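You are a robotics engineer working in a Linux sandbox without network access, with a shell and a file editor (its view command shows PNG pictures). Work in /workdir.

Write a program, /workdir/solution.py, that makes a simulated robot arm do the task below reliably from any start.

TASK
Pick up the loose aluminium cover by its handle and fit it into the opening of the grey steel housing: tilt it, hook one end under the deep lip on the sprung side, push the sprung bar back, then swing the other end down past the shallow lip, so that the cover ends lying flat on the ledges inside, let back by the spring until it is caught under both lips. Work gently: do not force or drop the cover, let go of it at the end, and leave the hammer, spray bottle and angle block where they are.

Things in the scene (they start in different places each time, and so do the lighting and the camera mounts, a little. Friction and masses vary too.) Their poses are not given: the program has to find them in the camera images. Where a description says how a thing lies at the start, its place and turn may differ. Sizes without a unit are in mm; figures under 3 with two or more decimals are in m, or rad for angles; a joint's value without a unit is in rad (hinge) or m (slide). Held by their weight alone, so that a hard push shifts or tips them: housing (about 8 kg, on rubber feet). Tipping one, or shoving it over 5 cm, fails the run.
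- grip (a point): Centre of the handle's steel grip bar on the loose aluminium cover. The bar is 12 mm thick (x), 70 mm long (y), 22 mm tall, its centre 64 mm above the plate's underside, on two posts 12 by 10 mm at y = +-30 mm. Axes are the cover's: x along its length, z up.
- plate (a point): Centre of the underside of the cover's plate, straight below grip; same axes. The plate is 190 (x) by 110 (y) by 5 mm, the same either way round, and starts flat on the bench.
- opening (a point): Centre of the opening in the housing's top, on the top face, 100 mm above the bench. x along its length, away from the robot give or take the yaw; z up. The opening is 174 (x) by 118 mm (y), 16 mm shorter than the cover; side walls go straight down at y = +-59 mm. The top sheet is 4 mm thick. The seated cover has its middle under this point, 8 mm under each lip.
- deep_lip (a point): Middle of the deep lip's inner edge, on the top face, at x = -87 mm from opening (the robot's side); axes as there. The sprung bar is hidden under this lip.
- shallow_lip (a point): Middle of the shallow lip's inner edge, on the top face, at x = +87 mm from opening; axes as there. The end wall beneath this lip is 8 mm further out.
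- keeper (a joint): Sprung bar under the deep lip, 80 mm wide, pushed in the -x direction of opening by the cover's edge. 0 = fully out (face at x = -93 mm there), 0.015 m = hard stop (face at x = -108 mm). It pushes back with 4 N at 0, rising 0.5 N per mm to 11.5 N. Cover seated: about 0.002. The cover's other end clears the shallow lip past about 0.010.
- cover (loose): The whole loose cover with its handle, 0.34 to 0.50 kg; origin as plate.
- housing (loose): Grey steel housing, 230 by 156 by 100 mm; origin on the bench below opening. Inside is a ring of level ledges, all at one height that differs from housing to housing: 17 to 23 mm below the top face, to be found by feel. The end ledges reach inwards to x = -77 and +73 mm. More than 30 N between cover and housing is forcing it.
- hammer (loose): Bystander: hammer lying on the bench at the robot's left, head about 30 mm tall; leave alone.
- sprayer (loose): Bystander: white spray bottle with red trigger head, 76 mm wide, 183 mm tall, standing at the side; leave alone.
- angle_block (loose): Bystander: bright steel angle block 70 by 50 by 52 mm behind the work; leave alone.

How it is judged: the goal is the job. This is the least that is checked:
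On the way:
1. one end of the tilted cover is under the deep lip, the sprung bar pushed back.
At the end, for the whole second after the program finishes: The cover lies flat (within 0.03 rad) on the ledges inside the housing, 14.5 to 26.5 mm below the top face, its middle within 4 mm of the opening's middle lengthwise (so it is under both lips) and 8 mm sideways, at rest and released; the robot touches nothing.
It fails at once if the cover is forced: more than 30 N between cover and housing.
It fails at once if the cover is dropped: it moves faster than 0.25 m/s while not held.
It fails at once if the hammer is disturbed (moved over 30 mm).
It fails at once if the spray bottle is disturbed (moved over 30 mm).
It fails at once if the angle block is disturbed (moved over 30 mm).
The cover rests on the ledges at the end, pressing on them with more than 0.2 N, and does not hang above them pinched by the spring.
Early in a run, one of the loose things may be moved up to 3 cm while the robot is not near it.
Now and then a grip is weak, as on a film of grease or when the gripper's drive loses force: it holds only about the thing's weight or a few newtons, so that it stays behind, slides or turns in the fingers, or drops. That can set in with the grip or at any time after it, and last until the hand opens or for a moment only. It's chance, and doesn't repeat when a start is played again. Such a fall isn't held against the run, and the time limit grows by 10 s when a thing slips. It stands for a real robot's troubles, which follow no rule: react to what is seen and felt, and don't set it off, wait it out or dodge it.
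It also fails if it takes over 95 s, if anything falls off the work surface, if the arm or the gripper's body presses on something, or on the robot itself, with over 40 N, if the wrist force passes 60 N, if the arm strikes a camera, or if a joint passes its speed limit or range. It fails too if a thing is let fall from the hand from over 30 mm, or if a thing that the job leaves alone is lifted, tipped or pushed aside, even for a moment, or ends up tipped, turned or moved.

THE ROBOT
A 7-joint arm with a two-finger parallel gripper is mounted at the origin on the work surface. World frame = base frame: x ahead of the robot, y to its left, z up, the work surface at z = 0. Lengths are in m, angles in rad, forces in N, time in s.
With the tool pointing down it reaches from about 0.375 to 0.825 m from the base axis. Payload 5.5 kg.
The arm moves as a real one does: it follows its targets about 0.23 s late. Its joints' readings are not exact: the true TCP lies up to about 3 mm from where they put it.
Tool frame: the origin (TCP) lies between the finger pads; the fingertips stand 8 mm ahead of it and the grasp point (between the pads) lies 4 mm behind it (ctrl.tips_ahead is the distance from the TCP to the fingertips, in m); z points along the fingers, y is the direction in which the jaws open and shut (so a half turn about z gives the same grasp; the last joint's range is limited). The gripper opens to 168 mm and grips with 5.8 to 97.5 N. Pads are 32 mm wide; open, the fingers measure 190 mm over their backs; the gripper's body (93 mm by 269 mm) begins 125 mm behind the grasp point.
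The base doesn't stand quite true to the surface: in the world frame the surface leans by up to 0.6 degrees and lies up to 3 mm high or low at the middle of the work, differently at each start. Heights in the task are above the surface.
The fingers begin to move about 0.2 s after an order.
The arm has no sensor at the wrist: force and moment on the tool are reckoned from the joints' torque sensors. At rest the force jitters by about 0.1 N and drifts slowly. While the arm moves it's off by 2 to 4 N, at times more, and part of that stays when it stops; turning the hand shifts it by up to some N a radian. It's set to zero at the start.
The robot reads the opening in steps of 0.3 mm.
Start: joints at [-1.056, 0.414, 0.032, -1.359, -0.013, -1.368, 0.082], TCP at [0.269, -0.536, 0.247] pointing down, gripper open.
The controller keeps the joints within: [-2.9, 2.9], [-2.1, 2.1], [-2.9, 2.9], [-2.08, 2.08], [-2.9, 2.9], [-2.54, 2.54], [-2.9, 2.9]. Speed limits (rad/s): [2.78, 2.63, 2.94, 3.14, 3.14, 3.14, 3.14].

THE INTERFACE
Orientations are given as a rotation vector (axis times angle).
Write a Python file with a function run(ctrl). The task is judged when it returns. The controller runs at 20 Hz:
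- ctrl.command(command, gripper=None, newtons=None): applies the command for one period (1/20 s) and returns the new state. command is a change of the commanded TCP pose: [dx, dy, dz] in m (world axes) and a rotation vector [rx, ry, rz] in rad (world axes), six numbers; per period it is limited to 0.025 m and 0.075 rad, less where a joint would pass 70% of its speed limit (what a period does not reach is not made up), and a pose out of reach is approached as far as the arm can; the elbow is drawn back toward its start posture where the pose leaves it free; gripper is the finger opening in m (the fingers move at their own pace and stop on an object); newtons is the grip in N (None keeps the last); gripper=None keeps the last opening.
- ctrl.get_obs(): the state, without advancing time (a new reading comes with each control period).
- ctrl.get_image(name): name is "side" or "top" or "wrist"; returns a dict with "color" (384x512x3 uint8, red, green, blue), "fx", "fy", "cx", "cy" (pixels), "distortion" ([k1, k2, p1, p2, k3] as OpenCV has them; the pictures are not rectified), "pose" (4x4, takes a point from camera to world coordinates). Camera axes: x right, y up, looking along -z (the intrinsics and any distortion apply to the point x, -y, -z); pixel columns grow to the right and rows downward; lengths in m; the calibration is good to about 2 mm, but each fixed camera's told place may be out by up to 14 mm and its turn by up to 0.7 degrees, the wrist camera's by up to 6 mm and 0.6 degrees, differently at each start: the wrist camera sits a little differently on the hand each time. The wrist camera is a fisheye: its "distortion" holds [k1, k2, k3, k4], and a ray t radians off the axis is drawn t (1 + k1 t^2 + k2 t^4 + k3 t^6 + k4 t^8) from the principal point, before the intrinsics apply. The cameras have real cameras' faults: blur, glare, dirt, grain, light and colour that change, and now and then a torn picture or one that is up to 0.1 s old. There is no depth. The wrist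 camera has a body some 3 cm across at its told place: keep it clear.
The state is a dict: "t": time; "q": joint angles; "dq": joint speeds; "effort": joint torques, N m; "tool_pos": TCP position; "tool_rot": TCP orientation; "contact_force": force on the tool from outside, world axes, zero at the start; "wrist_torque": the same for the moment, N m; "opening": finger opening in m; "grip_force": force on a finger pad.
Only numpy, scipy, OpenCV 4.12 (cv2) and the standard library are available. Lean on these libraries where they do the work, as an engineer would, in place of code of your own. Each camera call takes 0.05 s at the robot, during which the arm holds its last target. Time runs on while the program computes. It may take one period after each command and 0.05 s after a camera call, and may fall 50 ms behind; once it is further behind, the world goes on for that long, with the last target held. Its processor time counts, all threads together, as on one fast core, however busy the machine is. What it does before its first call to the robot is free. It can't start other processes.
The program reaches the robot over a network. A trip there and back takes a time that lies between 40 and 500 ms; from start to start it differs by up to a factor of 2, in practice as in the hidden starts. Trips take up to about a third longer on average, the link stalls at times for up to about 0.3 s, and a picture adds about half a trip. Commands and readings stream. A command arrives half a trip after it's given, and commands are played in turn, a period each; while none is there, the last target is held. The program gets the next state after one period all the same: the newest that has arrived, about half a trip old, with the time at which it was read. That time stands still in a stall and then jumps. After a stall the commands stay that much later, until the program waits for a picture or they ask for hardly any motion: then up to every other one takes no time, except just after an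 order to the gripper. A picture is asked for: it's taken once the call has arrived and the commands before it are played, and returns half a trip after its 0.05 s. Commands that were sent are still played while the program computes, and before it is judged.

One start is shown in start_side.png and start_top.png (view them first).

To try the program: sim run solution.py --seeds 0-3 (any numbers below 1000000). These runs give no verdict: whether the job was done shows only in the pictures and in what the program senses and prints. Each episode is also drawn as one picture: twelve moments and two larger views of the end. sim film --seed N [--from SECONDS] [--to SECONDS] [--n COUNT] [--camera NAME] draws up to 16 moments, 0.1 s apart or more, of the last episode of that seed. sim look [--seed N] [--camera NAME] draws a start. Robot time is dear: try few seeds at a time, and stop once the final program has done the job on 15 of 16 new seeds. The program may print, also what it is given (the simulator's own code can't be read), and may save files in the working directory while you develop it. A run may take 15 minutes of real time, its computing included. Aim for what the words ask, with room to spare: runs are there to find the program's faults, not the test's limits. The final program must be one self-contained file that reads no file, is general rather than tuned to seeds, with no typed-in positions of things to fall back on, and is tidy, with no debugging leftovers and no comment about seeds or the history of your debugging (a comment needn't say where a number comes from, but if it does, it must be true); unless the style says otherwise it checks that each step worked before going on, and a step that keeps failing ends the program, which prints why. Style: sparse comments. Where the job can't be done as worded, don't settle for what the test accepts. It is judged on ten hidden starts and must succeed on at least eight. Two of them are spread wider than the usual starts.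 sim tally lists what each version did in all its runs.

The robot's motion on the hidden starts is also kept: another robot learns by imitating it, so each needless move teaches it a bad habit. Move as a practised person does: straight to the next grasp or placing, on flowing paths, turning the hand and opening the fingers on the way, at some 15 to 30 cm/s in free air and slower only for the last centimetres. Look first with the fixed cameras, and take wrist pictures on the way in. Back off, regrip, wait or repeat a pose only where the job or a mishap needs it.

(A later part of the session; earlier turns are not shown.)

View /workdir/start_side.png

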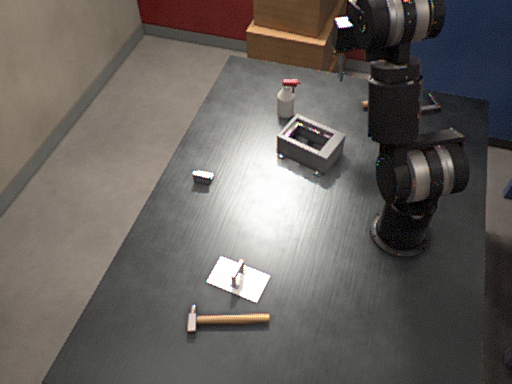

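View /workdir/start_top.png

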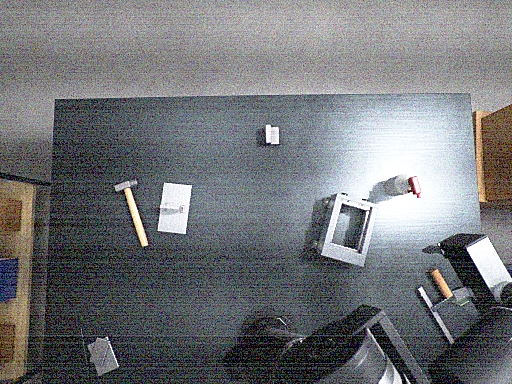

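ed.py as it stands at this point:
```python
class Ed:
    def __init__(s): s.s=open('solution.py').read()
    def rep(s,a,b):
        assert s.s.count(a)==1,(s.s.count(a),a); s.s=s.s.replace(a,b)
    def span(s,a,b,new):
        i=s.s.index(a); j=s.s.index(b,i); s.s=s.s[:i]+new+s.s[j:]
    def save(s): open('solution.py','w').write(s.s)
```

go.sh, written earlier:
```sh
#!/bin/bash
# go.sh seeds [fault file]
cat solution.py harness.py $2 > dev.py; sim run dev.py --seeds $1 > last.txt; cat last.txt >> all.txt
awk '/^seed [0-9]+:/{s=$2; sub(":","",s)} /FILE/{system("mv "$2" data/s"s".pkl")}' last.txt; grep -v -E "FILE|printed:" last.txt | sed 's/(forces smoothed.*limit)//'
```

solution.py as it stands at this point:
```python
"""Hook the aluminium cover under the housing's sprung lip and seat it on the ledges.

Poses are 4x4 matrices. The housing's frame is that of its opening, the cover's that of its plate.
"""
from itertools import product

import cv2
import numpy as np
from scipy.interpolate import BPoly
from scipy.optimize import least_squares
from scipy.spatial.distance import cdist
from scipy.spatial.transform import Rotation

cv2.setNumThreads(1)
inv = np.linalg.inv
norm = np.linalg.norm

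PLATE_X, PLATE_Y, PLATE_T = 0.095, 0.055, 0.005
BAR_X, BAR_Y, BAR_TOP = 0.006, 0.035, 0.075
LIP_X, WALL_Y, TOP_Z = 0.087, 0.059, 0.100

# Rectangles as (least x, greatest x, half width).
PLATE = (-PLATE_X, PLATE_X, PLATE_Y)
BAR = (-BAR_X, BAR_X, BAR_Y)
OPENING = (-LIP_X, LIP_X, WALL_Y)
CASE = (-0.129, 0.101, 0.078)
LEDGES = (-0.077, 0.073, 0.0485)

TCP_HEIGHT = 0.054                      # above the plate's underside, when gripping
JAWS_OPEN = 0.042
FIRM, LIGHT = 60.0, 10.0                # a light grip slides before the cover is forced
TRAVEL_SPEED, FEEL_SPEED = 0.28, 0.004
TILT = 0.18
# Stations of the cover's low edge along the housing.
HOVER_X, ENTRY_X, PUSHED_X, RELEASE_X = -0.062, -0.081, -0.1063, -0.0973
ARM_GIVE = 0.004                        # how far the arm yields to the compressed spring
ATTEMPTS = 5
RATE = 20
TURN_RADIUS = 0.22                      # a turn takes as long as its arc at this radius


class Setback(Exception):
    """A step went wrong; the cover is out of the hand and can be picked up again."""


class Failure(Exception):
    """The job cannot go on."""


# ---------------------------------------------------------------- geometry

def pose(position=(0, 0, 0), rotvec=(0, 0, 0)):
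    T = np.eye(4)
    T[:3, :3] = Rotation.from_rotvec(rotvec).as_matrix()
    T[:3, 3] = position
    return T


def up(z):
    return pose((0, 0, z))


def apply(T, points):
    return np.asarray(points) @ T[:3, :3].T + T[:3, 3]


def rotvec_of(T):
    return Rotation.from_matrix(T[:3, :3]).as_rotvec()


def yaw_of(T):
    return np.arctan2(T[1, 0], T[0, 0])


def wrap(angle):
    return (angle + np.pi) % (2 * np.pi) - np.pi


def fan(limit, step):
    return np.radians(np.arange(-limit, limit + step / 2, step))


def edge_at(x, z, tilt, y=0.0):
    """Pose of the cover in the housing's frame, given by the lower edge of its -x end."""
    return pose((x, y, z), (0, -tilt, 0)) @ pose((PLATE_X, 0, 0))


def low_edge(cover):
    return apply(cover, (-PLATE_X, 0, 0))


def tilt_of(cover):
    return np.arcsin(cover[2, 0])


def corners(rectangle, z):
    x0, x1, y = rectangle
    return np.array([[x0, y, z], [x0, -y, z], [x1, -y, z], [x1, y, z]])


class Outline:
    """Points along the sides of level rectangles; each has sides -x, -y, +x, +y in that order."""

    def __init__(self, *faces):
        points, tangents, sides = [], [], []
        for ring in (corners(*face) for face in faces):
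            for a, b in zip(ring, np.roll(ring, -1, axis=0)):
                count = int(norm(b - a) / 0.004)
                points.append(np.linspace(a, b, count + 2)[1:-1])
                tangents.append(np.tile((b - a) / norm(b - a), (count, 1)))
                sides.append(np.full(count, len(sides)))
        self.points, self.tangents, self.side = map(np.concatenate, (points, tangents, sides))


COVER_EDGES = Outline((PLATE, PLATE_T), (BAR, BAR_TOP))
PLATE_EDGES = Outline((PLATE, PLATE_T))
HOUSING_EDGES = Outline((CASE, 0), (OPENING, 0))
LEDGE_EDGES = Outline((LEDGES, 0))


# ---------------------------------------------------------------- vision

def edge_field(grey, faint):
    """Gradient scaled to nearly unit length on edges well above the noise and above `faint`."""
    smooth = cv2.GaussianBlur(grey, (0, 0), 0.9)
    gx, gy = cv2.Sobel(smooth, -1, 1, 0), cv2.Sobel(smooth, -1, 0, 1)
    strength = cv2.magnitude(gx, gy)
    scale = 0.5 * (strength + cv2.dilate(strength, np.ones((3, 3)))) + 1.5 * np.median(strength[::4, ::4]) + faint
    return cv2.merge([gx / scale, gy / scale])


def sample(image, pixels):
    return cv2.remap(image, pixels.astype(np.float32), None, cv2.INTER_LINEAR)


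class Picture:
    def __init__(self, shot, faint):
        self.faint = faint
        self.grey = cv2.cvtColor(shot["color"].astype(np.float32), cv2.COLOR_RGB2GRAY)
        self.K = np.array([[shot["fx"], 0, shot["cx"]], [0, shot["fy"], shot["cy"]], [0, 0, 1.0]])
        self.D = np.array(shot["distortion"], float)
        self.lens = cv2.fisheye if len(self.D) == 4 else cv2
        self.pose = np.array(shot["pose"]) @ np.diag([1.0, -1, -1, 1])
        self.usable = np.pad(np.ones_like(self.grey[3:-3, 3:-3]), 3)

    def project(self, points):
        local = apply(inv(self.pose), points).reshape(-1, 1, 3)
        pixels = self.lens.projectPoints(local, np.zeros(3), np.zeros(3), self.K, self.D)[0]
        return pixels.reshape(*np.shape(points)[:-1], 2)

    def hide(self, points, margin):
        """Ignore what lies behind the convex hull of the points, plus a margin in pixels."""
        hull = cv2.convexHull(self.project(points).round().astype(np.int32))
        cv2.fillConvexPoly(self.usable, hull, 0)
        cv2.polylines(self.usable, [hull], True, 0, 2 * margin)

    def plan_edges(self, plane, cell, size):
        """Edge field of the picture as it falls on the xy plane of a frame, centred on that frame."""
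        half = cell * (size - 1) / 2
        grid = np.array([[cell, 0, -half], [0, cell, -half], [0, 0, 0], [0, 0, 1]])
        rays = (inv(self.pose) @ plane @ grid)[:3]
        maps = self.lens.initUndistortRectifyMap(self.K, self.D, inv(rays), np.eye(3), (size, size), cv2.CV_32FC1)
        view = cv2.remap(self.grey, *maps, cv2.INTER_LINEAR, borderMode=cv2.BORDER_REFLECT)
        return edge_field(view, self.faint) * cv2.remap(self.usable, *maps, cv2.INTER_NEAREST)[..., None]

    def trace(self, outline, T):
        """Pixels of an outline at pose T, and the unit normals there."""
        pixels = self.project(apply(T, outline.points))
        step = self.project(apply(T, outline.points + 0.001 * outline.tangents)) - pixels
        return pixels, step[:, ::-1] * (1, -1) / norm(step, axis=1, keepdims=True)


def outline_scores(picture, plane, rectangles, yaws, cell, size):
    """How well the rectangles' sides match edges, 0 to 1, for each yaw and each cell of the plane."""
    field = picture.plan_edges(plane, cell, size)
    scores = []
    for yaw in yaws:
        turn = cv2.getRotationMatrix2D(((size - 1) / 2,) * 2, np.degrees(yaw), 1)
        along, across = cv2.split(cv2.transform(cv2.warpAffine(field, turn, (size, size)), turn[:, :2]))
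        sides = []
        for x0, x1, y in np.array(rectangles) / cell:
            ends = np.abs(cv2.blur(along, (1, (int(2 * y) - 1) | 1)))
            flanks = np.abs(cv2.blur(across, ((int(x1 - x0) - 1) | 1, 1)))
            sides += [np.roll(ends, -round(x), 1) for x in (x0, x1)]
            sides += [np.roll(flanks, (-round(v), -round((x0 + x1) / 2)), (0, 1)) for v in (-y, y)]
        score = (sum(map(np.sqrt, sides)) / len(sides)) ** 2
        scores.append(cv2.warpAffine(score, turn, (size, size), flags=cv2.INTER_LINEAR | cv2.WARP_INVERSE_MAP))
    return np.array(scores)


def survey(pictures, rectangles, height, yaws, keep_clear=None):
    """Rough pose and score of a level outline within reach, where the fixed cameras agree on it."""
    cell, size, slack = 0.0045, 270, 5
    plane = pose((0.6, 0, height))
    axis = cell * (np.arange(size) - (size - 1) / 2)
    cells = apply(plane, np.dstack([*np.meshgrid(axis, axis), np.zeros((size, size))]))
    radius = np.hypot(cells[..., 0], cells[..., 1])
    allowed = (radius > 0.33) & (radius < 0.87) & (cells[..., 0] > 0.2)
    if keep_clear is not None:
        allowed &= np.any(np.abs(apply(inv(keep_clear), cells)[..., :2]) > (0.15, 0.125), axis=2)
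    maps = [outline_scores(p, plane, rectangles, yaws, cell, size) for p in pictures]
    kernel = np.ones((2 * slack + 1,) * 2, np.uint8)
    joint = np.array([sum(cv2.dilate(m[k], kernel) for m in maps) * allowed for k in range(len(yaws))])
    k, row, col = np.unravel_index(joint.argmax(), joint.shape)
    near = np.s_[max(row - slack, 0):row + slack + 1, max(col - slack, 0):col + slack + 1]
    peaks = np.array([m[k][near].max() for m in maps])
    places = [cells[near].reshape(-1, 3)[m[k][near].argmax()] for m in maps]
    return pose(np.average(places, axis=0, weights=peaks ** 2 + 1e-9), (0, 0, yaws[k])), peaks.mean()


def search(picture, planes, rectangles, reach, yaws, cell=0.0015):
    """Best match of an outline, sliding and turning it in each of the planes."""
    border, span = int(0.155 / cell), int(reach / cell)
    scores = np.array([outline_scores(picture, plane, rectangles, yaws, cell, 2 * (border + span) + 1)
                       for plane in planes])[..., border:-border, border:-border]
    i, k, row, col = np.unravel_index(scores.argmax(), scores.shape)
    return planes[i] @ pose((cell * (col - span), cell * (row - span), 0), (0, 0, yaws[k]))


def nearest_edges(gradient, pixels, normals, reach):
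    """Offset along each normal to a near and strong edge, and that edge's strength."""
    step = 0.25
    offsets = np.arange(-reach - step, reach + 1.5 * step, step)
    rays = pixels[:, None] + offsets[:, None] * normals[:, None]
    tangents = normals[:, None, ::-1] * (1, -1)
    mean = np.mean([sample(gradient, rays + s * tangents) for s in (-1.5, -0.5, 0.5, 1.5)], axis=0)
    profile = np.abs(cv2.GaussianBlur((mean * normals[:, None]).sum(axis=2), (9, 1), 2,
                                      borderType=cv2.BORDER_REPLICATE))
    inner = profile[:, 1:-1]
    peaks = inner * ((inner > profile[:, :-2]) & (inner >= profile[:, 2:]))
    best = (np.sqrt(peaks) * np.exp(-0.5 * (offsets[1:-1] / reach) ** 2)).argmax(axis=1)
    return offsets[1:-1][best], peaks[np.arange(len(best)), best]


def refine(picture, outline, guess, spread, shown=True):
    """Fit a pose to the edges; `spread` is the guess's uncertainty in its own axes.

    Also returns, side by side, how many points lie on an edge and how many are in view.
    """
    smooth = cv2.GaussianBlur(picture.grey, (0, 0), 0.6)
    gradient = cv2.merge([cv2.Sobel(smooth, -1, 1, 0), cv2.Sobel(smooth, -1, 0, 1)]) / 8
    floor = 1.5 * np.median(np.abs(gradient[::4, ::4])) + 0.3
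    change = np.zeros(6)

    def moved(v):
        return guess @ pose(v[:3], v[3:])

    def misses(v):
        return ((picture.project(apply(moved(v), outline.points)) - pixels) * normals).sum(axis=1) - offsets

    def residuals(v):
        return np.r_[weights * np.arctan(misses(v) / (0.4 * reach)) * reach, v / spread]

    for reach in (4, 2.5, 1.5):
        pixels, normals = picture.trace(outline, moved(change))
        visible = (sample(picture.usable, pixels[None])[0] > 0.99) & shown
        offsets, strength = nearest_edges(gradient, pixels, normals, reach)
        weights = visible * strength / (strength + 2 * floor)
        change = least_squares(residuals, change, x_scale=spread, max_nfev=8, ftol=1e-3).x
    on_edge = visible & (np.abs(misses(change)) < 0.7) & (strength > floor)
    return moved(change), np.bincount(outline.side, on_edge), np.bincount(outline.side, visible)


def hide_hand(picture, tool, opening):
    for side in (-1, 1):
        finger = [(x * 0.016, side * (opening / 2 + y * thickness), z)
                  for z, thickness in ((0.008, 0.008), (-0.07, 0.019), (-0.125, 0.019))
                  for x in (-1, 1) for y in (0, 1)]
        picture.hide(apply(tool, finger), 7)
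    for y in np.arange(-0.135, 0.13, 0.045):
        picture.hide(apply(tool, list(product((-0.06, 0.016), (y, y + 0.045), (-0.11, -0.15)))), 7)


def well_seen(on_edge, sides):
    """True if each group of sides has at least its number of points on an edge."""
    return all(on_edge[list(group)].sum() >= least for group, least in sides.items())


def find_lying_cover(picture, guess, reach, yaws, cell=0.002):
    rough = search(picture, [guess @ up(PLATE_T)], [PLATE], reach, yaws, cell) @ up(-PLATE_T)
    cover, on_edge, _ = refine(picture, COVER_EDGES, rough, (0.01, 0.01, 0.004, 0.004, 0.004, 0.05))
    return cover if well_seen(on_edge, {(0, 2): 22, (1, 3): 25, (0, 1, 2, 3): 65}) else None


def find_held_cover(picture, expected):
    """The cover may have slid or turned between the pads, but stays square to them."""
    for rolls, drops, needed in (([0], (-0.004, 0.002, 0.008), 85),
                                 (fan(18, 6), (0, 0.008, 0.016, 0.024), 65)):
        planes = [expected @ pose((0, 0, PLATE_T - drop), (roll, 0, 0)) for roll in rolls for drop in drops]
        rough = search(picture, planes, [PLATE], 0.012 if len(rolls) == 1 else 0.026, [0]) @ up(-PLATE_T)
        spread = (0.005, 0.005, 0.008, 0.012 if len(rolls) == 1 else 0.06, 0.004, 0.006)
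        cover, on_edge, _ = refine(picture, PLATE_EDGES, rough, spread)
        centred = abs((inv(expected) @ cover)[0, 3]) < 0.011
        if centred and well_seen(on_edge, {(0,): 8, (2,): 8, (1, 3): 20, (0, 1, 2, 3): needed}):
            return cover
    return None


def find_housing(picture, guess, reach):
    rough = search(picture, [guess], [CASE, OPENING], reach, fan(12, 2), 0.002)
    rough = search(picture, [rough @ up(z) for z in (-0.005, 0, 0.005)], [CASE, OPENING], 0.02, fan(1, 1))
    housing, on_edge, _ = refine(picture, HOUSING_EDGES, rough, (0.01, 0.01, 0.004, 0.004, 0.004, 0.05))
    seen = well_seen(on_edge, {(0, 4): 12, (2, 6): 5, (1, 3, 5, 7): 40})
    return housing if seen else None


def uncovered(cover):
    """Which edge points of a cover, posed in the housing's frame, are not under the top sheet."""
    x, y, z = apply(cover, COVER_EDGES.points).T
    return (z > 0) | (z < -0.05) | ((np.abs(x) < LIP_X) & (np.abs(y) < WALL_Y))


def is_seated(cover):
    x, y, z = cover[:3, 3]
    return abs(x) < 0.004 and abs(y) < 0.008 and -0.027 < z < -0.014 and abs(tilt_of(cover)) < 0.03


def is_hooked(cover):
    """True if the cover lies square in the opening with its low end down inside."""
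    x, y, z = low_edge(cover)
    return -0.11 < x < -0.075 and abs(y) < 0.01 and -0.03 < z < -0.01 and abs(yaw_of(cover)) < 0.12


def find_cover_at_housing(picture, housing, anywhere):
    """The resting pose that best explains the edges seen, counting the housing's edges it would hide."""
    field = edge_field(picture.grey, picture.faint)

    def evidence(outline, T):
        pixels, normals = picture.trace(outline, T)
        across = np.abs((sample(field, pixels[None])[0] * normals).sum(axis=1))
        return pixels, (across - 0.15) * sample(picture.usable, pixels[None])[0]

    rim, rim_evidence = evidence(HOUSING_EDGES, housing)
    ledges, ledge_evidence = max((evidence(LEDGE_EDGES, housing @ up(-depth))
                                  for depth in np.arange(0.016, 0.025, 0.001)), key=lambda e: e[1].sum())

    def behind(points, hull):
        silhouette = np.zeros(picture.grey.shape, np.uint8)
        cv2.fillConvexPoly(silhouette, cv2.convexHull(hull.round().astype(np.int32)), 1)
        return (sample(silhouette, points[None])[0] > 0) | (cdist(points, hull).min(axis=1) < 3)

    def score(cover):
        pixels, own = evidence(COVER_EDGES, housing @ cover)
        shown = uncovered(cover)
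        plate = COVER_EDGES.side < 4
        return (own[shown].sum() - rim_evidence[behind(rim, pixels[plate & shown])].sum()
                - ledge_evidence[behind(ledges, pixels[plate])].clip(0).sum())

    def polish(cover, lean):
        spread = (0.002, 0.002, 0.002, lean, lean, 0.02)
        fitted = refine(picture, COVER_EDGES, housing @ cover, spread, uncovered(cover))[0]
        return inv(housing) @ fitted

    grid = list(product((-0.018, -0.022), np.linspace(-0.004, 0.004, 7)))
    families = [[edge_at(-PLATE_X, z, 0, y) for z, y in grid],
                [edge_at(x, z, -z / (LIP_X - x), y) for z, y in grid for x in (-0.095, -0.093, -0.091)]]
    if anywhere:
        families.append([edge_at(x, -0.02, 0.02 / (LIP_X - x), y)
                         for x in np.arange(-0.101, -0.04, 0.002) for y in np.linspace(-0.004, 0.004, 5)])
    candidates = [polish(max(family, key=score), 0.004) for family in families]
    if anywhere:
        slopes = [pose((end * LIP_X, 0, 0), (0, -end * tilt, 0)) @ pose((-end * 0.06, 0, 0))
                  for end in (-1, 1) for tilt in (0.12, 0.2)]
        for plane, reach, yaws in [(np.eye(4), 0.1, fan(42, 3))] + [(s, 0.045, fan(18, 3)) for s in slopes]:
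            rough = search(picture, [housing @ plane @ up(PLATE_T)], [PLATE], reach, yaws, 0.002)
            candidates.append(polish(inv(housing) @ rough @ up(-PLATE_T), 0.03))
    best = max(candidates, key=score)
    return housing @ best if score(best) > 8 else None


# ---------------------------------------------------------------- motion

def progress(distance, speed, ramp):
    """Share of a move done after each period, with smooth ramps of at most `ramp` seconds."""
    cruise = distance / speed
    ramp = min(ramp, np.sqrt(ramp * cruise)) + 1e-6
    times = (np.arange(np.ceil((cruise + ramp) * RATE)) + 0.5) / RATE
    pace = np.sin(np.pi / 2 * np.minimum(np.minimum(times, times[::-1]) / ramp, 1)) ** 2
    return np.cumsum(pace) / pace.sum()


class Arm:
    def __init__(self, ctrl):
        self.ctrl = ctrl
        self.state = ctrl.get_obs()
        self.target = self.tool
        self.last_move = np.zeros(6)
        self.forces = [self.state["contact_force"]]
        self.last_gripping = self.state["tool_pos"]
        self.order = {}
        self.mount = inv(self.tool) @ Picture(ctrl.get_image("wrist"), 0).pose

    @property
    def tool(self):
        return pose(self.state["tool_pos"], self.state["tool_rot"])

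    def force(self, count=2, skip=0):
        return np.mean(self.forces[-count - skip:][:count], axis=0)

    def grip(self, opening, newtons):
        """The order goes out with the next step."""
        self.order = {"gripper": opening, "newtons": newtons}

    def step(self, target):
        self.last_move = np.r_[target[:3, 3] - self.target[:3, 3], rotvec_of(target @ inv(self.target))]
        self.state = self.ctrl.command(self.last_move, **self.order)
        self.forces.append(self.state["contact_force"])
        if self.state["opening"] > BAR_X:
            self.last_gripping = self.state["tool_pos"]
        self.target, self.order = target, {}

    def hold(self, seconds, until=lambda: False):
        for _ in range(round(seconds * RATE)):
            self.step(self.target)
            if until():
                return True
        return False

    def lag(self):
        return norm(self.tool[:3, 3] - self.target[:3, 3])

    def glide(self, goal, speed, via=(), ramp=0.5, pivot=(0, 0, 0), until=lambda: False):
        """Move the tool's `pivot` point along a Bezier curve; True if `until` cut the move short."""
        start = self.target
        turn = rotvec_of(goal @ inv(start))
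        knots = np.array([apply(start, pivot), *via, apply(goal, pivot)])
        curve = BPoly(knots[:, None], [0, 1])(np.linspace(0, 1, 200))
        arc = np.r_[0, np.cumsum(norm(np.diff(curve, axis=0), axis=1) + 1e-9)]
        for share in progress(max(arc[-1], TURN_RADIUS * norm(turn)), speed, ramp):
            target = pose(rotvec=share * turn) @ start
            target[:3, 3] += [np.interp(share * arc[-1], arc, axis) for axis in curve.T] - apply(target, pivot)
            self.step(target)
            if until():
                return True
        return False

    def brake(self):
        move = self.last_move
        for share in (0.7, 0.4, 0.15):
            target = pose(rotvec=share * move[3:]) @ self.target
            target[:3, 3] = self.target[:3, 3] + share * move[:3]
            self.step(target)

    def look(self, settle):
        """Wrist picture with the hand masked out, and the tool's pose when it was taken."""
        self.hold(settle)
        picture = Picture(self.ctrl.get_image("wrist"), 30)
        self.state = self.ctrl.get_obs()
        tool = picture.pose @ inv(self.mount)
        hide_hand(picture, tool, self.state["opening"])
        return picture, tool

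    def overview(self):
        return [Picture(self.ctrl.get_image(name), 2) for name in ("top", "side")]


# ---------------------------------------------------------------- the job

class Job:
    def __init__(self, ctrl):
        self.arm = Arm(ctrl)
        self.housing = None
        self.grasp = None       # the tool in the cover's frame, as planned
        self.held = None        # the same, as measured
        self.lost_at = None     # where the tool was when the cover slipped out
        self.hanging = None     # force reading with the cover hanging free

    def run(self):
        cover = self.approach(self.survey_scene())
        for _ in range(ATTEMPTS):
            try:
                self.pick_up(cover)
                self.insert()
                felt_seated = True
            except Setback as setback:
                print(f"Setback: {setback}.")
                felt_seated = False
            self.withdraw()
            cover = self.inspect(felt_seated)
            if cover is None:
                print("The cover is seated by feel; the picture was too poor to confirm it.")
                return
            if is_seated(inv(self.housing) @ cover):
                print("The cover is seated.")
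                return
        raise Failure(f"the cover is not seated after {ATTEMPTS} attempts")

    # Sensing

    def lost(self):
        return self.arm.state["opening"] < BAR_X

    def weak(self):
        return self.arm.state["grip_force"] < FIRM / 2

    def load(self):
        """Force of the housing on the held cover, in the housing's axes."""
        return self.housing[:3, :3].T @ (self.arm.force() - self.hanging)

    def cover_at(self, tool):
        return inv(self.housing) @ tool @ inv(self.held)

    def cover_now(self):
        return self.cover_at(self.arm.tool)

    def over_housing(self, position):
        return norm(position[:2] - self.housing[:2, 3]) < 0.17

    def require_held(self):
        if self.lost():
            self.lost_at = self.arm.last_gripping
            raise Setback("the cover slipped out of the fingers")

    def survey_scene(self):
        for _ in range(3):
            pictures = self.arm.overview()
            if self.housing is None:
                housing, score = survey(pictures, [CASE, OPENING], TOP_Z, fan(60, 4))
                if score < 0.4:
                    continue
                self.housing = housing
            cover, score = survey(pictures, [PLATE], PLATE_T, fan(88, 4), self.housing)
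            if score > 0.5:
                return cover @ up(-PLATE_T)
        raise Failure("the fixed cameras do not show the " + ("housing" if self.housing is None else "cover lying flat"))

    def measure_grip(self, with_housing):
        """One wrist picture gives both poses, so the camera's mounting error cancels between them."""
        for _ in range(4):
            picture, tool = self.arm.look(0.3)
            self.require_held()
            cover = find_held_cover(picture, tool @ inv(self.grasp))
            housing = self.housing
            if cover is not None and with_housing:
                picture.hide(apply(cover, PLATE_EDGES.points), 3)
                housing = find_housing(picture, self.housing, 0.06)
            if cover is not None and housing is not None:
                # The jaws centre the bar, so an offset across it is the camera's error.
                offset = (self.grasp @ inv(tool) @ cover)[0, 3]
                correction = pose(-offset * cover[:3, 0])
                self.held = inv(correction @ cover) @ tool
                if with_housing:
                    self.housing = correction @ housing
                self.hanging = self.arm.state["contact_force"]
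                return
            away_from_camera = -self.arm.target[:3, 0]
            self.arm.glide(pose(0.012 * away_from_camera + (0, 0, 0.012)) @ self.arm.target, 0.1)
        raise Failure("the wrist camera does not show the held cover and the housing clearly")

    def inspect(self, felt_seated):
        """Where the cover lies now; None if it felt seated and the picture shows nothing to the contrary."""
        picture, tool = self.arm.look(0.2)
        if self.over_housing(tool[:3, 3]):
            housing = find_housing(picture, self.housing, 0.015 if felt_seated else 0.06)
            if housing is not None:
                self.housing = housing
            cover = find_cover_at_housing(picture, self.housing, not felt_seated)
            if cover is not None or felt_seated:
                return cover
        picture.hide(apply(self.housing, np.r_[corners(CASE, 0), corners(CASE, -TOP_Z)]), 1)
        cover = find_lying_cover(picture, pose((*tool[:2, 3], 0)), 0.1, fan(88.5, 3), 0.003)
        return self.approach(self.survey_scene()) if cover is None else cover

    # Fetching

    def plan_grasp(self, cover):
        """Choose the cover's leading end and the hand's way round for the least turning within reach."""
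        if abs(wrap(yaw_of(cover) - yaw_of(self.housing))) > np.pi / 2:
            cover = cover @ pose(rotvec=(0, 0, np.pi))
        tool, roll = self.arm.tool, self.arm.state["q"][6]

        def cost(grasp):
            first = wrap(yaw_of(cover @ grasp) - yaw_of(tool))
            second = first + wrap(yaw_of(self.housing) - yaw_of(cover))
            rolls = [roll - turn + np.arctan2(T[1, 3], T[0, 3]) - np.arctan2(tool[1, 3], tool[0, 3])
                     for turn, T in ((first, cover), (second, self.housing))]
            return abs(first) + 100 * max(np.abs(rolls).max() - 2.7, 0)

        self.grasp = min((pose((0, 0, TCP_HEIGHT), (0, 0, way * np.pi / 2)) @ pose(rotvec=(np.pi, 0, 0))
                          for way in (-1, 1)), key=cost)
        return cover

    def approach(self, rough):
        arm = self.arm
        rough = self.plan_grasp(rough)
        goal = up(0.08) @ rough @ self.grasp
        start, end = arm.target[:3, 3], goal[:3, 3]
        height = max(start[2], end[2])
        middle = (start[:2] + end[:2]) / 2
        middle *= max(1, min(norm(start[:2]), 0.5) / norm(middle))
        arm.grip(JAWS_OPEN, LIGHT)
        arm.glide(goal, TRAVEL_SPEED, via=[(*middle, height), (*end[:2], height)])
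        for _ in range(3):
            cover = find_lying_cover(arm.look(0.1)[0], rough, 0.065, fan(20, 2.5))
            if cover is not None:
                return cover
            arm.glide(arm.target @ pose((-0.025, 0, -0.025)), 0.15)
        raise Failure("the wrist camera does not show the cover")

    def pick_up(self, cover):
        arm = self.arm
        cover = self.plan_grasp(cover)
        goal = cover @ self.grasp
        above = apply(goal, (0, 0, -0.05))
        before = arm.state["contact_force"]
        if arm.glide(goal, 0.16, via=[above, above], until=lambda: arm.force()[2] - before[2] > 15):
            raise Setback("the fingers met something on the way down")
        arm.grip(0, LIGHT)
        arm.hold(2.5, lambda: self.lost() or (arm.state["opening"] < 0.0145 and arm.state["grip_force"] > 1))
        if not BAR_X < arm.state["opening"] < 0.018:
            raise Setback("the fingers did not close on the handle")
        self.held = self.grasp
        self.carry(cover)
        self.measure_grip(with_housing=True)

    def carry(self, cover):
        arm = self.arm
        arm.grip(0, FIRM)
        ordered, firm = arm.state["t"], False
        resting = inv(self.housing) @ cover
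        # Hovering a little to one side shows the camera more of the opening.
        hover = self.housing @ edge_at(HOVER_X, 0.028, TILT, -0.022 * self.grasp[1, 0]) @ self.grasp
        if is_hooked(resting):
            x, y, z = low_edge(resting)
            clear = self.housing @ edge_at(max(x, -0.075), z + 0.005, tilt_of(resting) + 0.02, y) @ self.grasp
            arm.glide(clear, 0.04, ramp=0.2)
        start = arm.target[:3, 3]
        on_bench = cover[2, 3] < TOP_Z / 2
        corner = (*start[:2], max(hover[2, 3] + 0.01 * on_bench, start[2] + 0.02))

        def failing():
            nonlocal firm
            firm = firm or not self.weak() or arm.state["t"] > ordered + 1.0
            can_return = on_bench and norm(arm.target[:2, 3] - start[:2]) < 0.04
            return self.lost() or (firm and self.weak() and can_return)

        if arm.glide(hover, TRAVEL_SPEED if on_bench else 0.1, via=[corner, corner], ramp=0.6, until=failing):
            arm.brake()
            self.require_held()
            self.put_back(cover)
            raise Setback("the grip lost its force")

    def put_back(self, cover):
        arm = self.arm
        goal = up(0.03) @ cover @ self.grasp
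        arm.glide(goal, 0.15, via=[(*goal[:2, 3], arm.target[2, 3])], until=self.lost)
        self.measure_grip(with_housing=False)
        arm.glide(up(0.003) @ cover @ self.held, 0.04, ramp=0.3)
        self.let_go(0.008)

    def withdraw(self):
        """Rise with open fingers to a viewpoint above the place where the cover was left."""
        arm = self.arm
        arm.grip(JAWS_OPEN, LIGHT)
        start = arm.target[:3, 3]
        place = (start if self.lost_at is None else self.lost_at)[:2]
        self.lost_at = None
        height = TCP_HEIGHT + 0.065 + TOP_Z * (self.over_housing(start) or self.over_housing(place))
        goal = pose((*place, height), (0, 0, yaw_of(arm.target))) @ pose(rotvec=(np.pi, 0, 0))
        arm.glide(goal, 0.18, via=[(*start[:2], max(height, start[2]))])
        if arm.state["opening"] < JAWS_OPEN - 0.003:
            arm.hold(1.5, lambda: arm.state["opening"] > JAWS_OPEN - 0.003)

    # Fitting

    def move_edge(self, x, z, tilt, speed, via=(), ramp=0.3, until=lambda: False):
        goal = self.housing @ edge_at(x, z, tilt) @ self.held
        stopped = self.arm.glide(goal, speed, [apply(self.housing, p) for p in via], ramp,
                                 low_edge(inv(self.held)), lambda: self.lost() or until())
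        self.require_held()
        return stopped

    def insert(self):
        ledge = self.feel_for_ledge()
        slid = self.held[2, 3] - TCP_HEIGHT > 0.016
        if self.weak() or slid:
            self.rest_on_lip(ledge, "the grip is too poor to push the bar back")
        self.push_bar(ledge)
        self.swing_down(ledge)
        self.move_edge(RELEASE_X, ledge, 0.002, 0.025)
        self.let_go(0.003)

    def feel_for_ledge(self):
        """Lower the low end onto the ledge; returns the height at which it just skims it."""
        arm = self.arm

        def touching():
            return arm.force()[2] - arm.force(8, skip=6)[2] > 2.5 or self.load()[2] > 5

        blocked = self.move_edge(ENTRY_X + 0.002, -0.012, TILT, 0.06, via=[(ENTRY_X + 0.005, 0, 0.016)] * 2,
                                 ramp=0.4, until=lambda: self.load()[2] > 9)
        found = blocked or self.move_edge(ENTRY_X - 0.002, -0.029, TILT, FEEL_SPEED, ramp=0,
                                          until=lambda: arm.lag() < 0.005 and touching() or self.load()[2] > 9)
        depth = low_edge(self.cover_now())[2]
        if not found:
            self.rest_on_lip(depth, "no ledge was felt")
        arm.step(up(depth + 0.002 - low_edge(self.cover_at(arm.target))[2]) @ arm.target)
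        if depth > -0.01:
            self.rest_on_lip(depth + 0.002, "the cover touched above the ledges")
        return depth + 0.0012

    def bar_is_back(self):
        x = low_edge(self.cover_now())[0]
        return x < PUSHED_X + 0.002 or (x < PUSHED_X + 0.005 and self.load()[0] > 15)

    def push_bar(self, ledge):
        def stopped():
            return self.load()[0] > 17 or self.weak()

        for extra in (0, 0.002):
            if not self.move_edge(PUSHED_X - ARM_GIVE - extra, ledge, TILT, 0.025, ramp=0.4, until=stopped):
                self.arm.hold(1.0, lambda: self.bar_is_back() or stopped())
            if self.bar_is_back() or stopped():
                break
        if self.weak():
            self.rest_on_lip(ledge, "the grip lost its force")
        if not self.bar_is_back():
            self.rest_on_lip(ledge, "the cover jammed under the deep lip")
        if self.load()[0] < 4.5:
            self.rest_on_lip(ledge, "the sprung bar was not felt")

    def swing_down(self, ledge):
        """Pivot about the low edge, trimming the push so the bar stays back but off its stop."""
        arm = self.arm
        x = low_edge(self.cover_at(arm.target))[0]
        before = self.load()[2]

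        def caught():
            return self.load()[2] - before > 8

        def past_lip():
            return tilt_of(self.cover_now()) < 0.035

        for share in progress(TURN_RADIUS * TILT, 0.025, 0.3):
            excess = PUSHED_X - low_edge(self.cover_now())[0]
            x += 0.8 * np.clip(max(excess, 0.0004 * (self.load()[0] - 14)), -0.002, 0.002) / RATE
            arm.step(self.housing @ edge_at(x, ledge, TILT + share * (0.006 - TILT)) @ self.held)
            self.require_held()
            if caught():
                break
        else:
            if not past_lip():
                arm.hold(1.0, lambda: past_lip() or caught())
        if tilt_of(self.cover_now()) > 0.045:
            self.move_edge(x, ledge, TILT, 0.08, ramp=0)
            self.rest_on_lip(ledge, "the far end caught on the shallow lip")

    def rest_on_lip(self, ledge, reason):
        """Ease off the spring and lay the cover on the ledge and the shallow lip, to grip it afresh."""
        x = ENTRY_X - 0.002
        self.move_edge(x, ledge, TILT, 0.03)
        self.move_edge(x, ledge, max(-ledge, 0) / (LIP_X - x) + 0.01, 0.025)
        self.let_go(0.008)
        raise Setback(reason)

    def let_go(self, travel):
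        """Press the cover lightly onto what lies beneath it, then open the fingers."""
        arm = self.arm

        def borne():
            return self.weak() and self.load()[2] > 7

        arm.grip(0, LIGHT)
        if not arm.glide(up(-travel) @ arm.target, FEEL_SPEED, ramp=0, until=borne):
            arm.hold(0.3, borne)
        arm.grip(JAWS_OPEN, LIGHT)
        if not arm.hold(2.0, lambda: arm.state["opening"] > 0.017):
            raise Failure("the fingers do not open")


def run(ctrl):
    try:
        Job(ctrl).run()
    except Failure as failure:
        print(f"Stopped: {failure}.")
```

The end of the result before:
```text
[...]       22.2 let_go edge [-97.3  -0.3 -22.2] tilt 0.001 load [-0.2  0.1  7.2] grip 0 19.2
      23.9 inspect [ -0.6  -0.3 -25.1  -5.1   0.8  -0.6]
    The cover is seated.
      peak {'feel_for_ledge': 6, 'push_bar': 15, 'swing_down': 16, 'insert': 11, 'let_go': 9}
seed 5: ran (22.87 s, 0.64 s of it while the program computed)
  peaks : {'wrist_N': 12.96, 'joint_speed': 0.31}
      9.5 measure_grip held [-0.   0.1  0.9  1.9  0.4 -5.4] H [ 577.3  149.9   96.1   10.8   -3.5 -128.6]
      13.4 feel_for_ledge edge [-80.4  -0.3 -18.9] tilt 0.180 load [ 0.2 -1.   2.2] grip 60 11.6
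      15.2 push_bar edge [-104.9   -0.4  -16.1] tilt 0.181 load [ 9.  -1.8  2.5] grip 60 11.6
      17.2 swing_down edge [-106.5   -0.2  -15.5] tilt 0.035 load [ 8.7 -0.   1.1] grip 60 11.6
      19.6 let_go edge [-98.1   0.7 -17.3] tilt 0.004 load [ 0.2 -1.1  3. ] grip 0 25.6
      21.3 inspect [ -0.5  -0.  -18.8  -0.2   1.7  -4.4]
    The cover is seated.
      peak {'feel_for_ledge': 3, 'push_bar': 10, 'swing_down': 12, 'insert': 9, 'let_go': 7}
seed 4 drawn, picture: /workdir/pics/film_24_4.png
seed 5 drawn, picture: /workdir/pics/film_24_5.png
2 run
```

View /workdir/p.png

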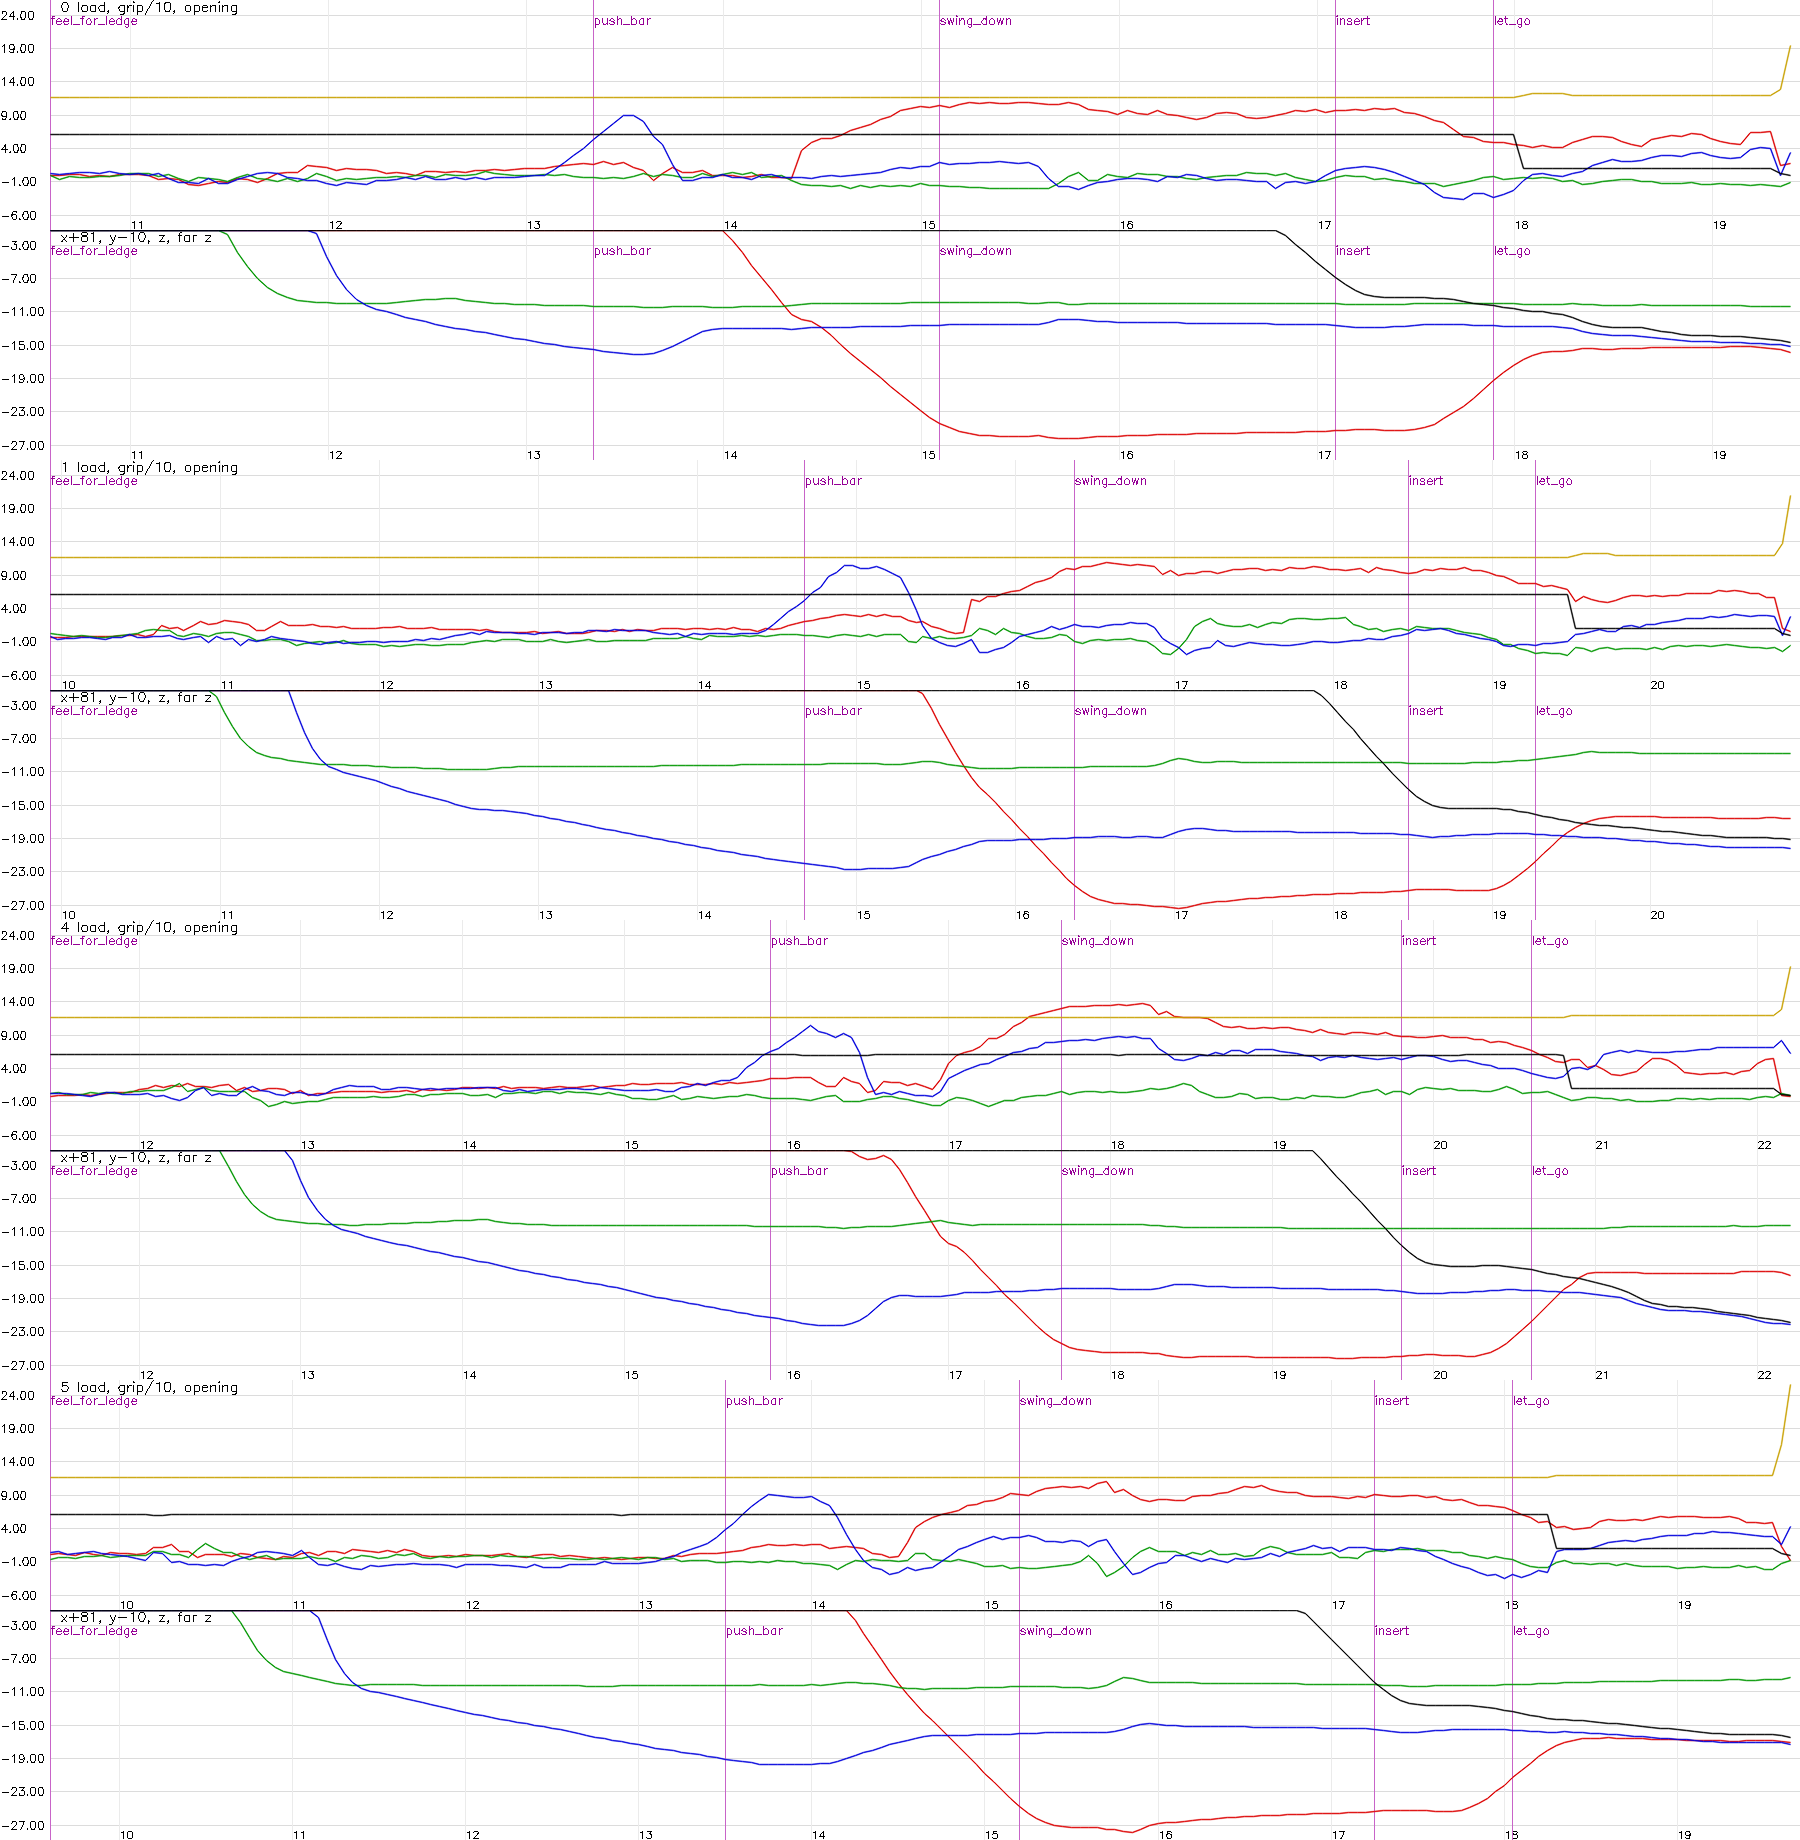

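```bash
cd /workdir; python3 - <<'E'
from ed import *
e=Ed()
e.rep("return depth + 0.0012","return depth + 0.0006")
e.rep("self.move_edge(RELEASE_X, ledge, 0.002, 0.025)\n        self.let_go(0.003)","self.move_edge(RELEASE_X, ledge - 0.0004, 0.001, 0.025)\n        self.let_go()")
e.s=e.s.replace("self.let_go(0.008)","self.let_go()").replace("def let_go(self, travel)","def let_go(self)").replace("up(-travel)","up(-0.008)")
e.rep("abs(x) < 0.004 and abs(y) < 0.008 and -0.027 < z < -0.014 and abs(tilt_of(cover)) < 0.03","abs(x) < 0.006 and abs(y) < 0.01 and -0.036 < z < -0.011 and abs(tilt_of(cover)) < 0.04")
e.save()
E
./go.sh 6-13; python3 show.py p 6 7 8 9 10 11 12 13
```

```text
seed 6: ran (28.02 s, 0.54 s of it while the program computed)
  peaks : {'wrist_N': 15.86, 'joint_speed': 0.26}
    Setback: the cover slipped out of the fingers.
      9.1 inspect [-12.2 431.6 -95.9   4.4   4.7 -88.4]
      13.5 measure_grip held [-0.   0.  -1.4 -8.6  0.1  2.7] H [ 534.1 -207.3  104.6    9.    -4.9  -69.8]
      18.2 feel_for_ledge edge [-81.   -0.4 -22.1] tilt 0.181 load [0.6 1.6 5. ] grip 60 11.6
      19.9 push_bar edge [-105.    -0.2  -19.7] tilt 0.182 load [11.1  1.6  4. ] grip 60 11.6
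      22.0 swing_down edge [-106.7   -2.6  -19.6] tilt 0.031 load [9.7 1.4 1.9] grip 60 11.6
      25.0 let_go edge [-97.1  -1.7 -24.3] tilt 0.006 load [-0.1  0.1  6.7] grip 0 24.2
      26.5 inspect [ -0.2  -1.  -28.2  -5.3   1.1  -0.3]
    The cover is seated.
      peak {'feel_for_ledge': 6, 'push_bar': 13, 'swing_down': 13, 'insert': 10, 'let_go': 22}
seed 7: ran (25.32 s, 0.67 s of it while the program computed)
  peaks : {'wrist_N': 18.45, 'joint_speed': 0.35}
      11.0 measure_grip held [ 0.  -0.4 -0.9 -0.6  3.9  6.3] H [ 544.8  240.7  102.     8.5    3.  -153.6]
      15.4 feel_for_ledge edge [-80.8  -0.2 -20.7] tilt 0.180 load [ 1.1 -1.4  4.3] grip 60 11.6
      17.1 push_bar edge [-104.9   -0.3  -18.6] tilt 0.179 load [11.3 -2.   1.1] grip 60 11.6
      19.2 swing_down edge [-106.3   -0.9  -17.8] tilt 0.033 load [10.  -1.9 -0.2] grip 60 11.6
      22.1 let_go edge [-97.3  -0.  -21.4] tilt 0.005 load [ 1.9 -0.6  6.4] grip 0 18.0
      23.8 inspect [ -0.9   0.2 -23.7  -4.5  -0.   -2.4]
    The cover is seated.
      peak {'feel_for_ledge': 5, 'push_bar': 12, 'swing_down': 14, 'insert': 11, 'let_go': 23}
seed 8: ran (24.52 s, 0.53 s of it while the program computed)
  peaks : {'wrist_N': 19.67, 'joint_speed': 0.25}
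      10.4 measure_grip held [ 0.   1.4 -1.1 -8.3  0.  -3.1] H [ 546.4 -233.7   99.6    9.4   -0.7  171.6]
      14.4 feel_for_ledge edge [-80.8  -0.5 -20.4] tilt 0.180 load [ 2.6 -0.5  2.7] grip 60 11.6
      16.2 push_bar edge [-105.1    0.3  -18.3] tilt 0.183 load [13.  -0.1  0. ] grip 60 11.6
      18.2 swing_down edge [-107.8   -2.8  -18.1] tilt 0.033 load [12.1  1.8 -0.3] grip 60 11.6
      21.4 let_go edge [-97.5  -2.3 -22.7] tilt 0.007 load [1.  0.1 4.4] grip 0 21.0
      23.0 inspect [  1.1   2.2 -16.1   2.    1.6   7.2]
    The cover is seated.
      peak {'feel_for_ledge': 4, 'push_bar': 13, 'swing_down': 15, 'insert': 13, 'let_go': 24}
seed 9: ran (29.98 s, 0.63 s of it while the program computed)
  peaks : {'wrist_N': 21.93, 'joint_speed': 0.24}
    Setback: the cover slipped out of the fingers.
      9.7 inspect [  73.6 -436.7 -102.5   -4.4   17.2  237.2]
      14.8 measure_grip held [-0.   0.3 -1.9 -5.5 -6.  -1.2] H [468.9 258.3  99.   -3.   -4.6 170.1]
      19.7 feel_for_ledge edge [-81.   -0.2 -21.8] tilt 0.181 load [0.2 1.1 5.3] grip 60 11.6
      21.4 push_bar edge [-104.6    0.3  -19.6] tilt 0.180 load [10.1  1.1  2.3] grip 60 11.6
      23.4 swing_down edge [-106.4   -0.5  -19.3] tilt 0.034 load [ 8.7  5.2 -0.2] grip 60 11.6
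      26.7 let_go edge [-97.2   0.  -24.3] tilt 0.005 load [1.7 1.4 7.1] grip 0 18.0
      28.4 inspect [  0.7  -0.6 -16.9   5.    1.   -0.3]
    The cover is seated.
      peak {'feel_for_ledge': 6, 'push_bar': 13, 'swing_down': 15, 'insert': 10, 'let_go': 28}
seed 10: ran (22.95 s, 0.57 s of it while the program computed)
  peaks : {'wrist_N': 17.92, 'joint_speed': 0.22}
      10.1 measure_grip held [ 0.   0.7  0.  -0.3  2.8  2.3] H [ 463.7 -290.9   95.3    8.5    3.8 -204.8]
      13.7 feel_for_ledge edge [-80.   -0.4 -17.5] tilt 0.180 load [ 2.8 -0.   3.5] grip 60 11.6
      15.5 push_bar edge [-104.9    0.5  -15.2] tilt 0.184 load [13.   2.9  2.2] grip 60 11.6
      17.5 swing_down edge [-107.2   -2.9  -15.3] tilt 0.033 load [10.7  1.2  2. ] grip 60 11.6
      19.9 let_go edge [-97.1  -0.8 -18.1] tilt 0.001 load [ 0.4 -0.9  4.5] grip 0 19.5
      21.4 inspect [  0.1  -0.5 -20.   -2.8   1.8  -1.8]
    The cover is seated.
      peak {'feel_for_ledge': 5, 'push_bar': 14, 'swing_down': 15, 'insert': 11, 'let_go': 21}
seed 11: ran (24.62 s, 0.56 s of it while the program computed)
  peaks : {'wrist_N': 19.52, 'joint_speed': 0.25}
      11.3 measure_grip held [-0.   1.5 -8.  -5.7  3.1 -0.4] H [ 607.6 -145.8   94.4    6.2   -3.9 -279.8]
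      14.0 feel_for_ledge edge [-79.2  -0.1 -14.2] tilt 0.180 load [-0.9  2.9  4.6] grip 60 11.6
      15.8 push_bar edge [-104.4    0.8  -12. ] tilt 0.184 load [10.3  1.1  2.7] grip 60 11.6
      18.0 swing_down edge [-106.1    0.5  -11.5] tilt 0.032 load [10.3  1.2  1.5] grip 60 11.6
      21.4 let_go edge [-96.    0.2 -17.2] tilt 0.005 load [1.8 1.9 6.6] grip 0 18.0
      23.1 inspect [ -0.6   2.1 -26.5  -1.7   1.1   7.8]
    The cover is seated.
      peak {'feel_for_ledge': 6, 'push_bar': 13, 'swing_down': 12, 'insert': 12, 'let_go': 25}
seed 12: ran (22.72 s, 0.62 s of it while the program computed)
  peaks : {'wrist_N': 19.49, 'joint_speed': 0.33}
      9.2 measure_grip held [ 0.  -0.2 -1.4  6.6 -5.6 -4.6] H [ 590.8  225.9  101.7    4.6   -6.7 -192.7]
      13.1 feel_for_ledge edge [-80.2  -0.3 -18.8] tilt 0.181 load [ 0.7 -1.   2.8] grip 60 11.6
      14.8 push_bar edge [-104.4   -1.1  -16.6] tilt 0.181 load [11.3 -0.3  0.8] grip 60 11.6
      16.8 swing_down edge [-106.3   -0.6  -15.9] tilt 0.031 load [10.4  0.  -0. ] grip 60 11.6
      19.6 let_go edge [-97.8   0.2 -19.3] tilt 0.004 load [ 0.7 -0.6  5.2] grip 0 22.4
      21.2 inspect [  1.3  -1.5 -15.1  -0.7   2.2  18.5]
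    The cover is seated.
      peak {'feel_for_ledge': 4, 'push_bar': 12, 'swing_down': 14, 'insert': 11, 'let_go': 24}
seed 13: ran (22.65 s, 0.54 s of it while the program computed)
  peaks : {'wrist_N': 22.72, 'joint_speed': 0.32}
      9.2 measure_grip held [-0.   0.4 -5.4 -4.1 -2.8 -0.9] H [ 452.9  228.9  101.7   -3.9    0.2 -140.5]
      12.9 feel_for_ledge edge [-80.2  -0.2 -18.2] tilt 0.180 load [ 0.3 -0.2  4.7] grip 60 11.6
      14.6 push_bar edge [-104.8   -0.5  -15.9] tilt 0.180 load [12.3  1.3  0.1] grip 60 11.6
      16.7 swing_down edge [-106.1   -1.   -15.7] tilt 0.032 load [11.2  2.2  0.3] grip 60 11.6
      19.6 let_go edge [-96.7  -1.3 -19.7] tilt 0.005 load [1.4 0.6 6.6] grip 0 21.0
      21.1 inspect [  0.4  -0.1 -21.8  -0.2   1.2  -2.8]
    The cover is seated.
      peak {'feel_for_ledge': 5, 'push_bar': 12, 'swing_down': 18, 'insert': 12, 'let_go': 26}
seed 6 drawn, picture: /workdir/pics/film_32_6.png
seed 7 drawn, picture: /workdir/pics/film_32_7.png
seed 8 drawn, picture: /workdir/pics/film_32_8.png
seed 9 drawn, picture: /workdir/pics/film_32_9.png
seed 10 drawn, picture: /workdir/pics/film_32_10.png
seed 11 drawn, picture: /workdir/pics/film_32_11.png
seed 12 drawn, picture: /workdir/pics/film_32_12.png
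seed 13 drawn, picture: /workdir/pics/film_32_13.png
8 run
```

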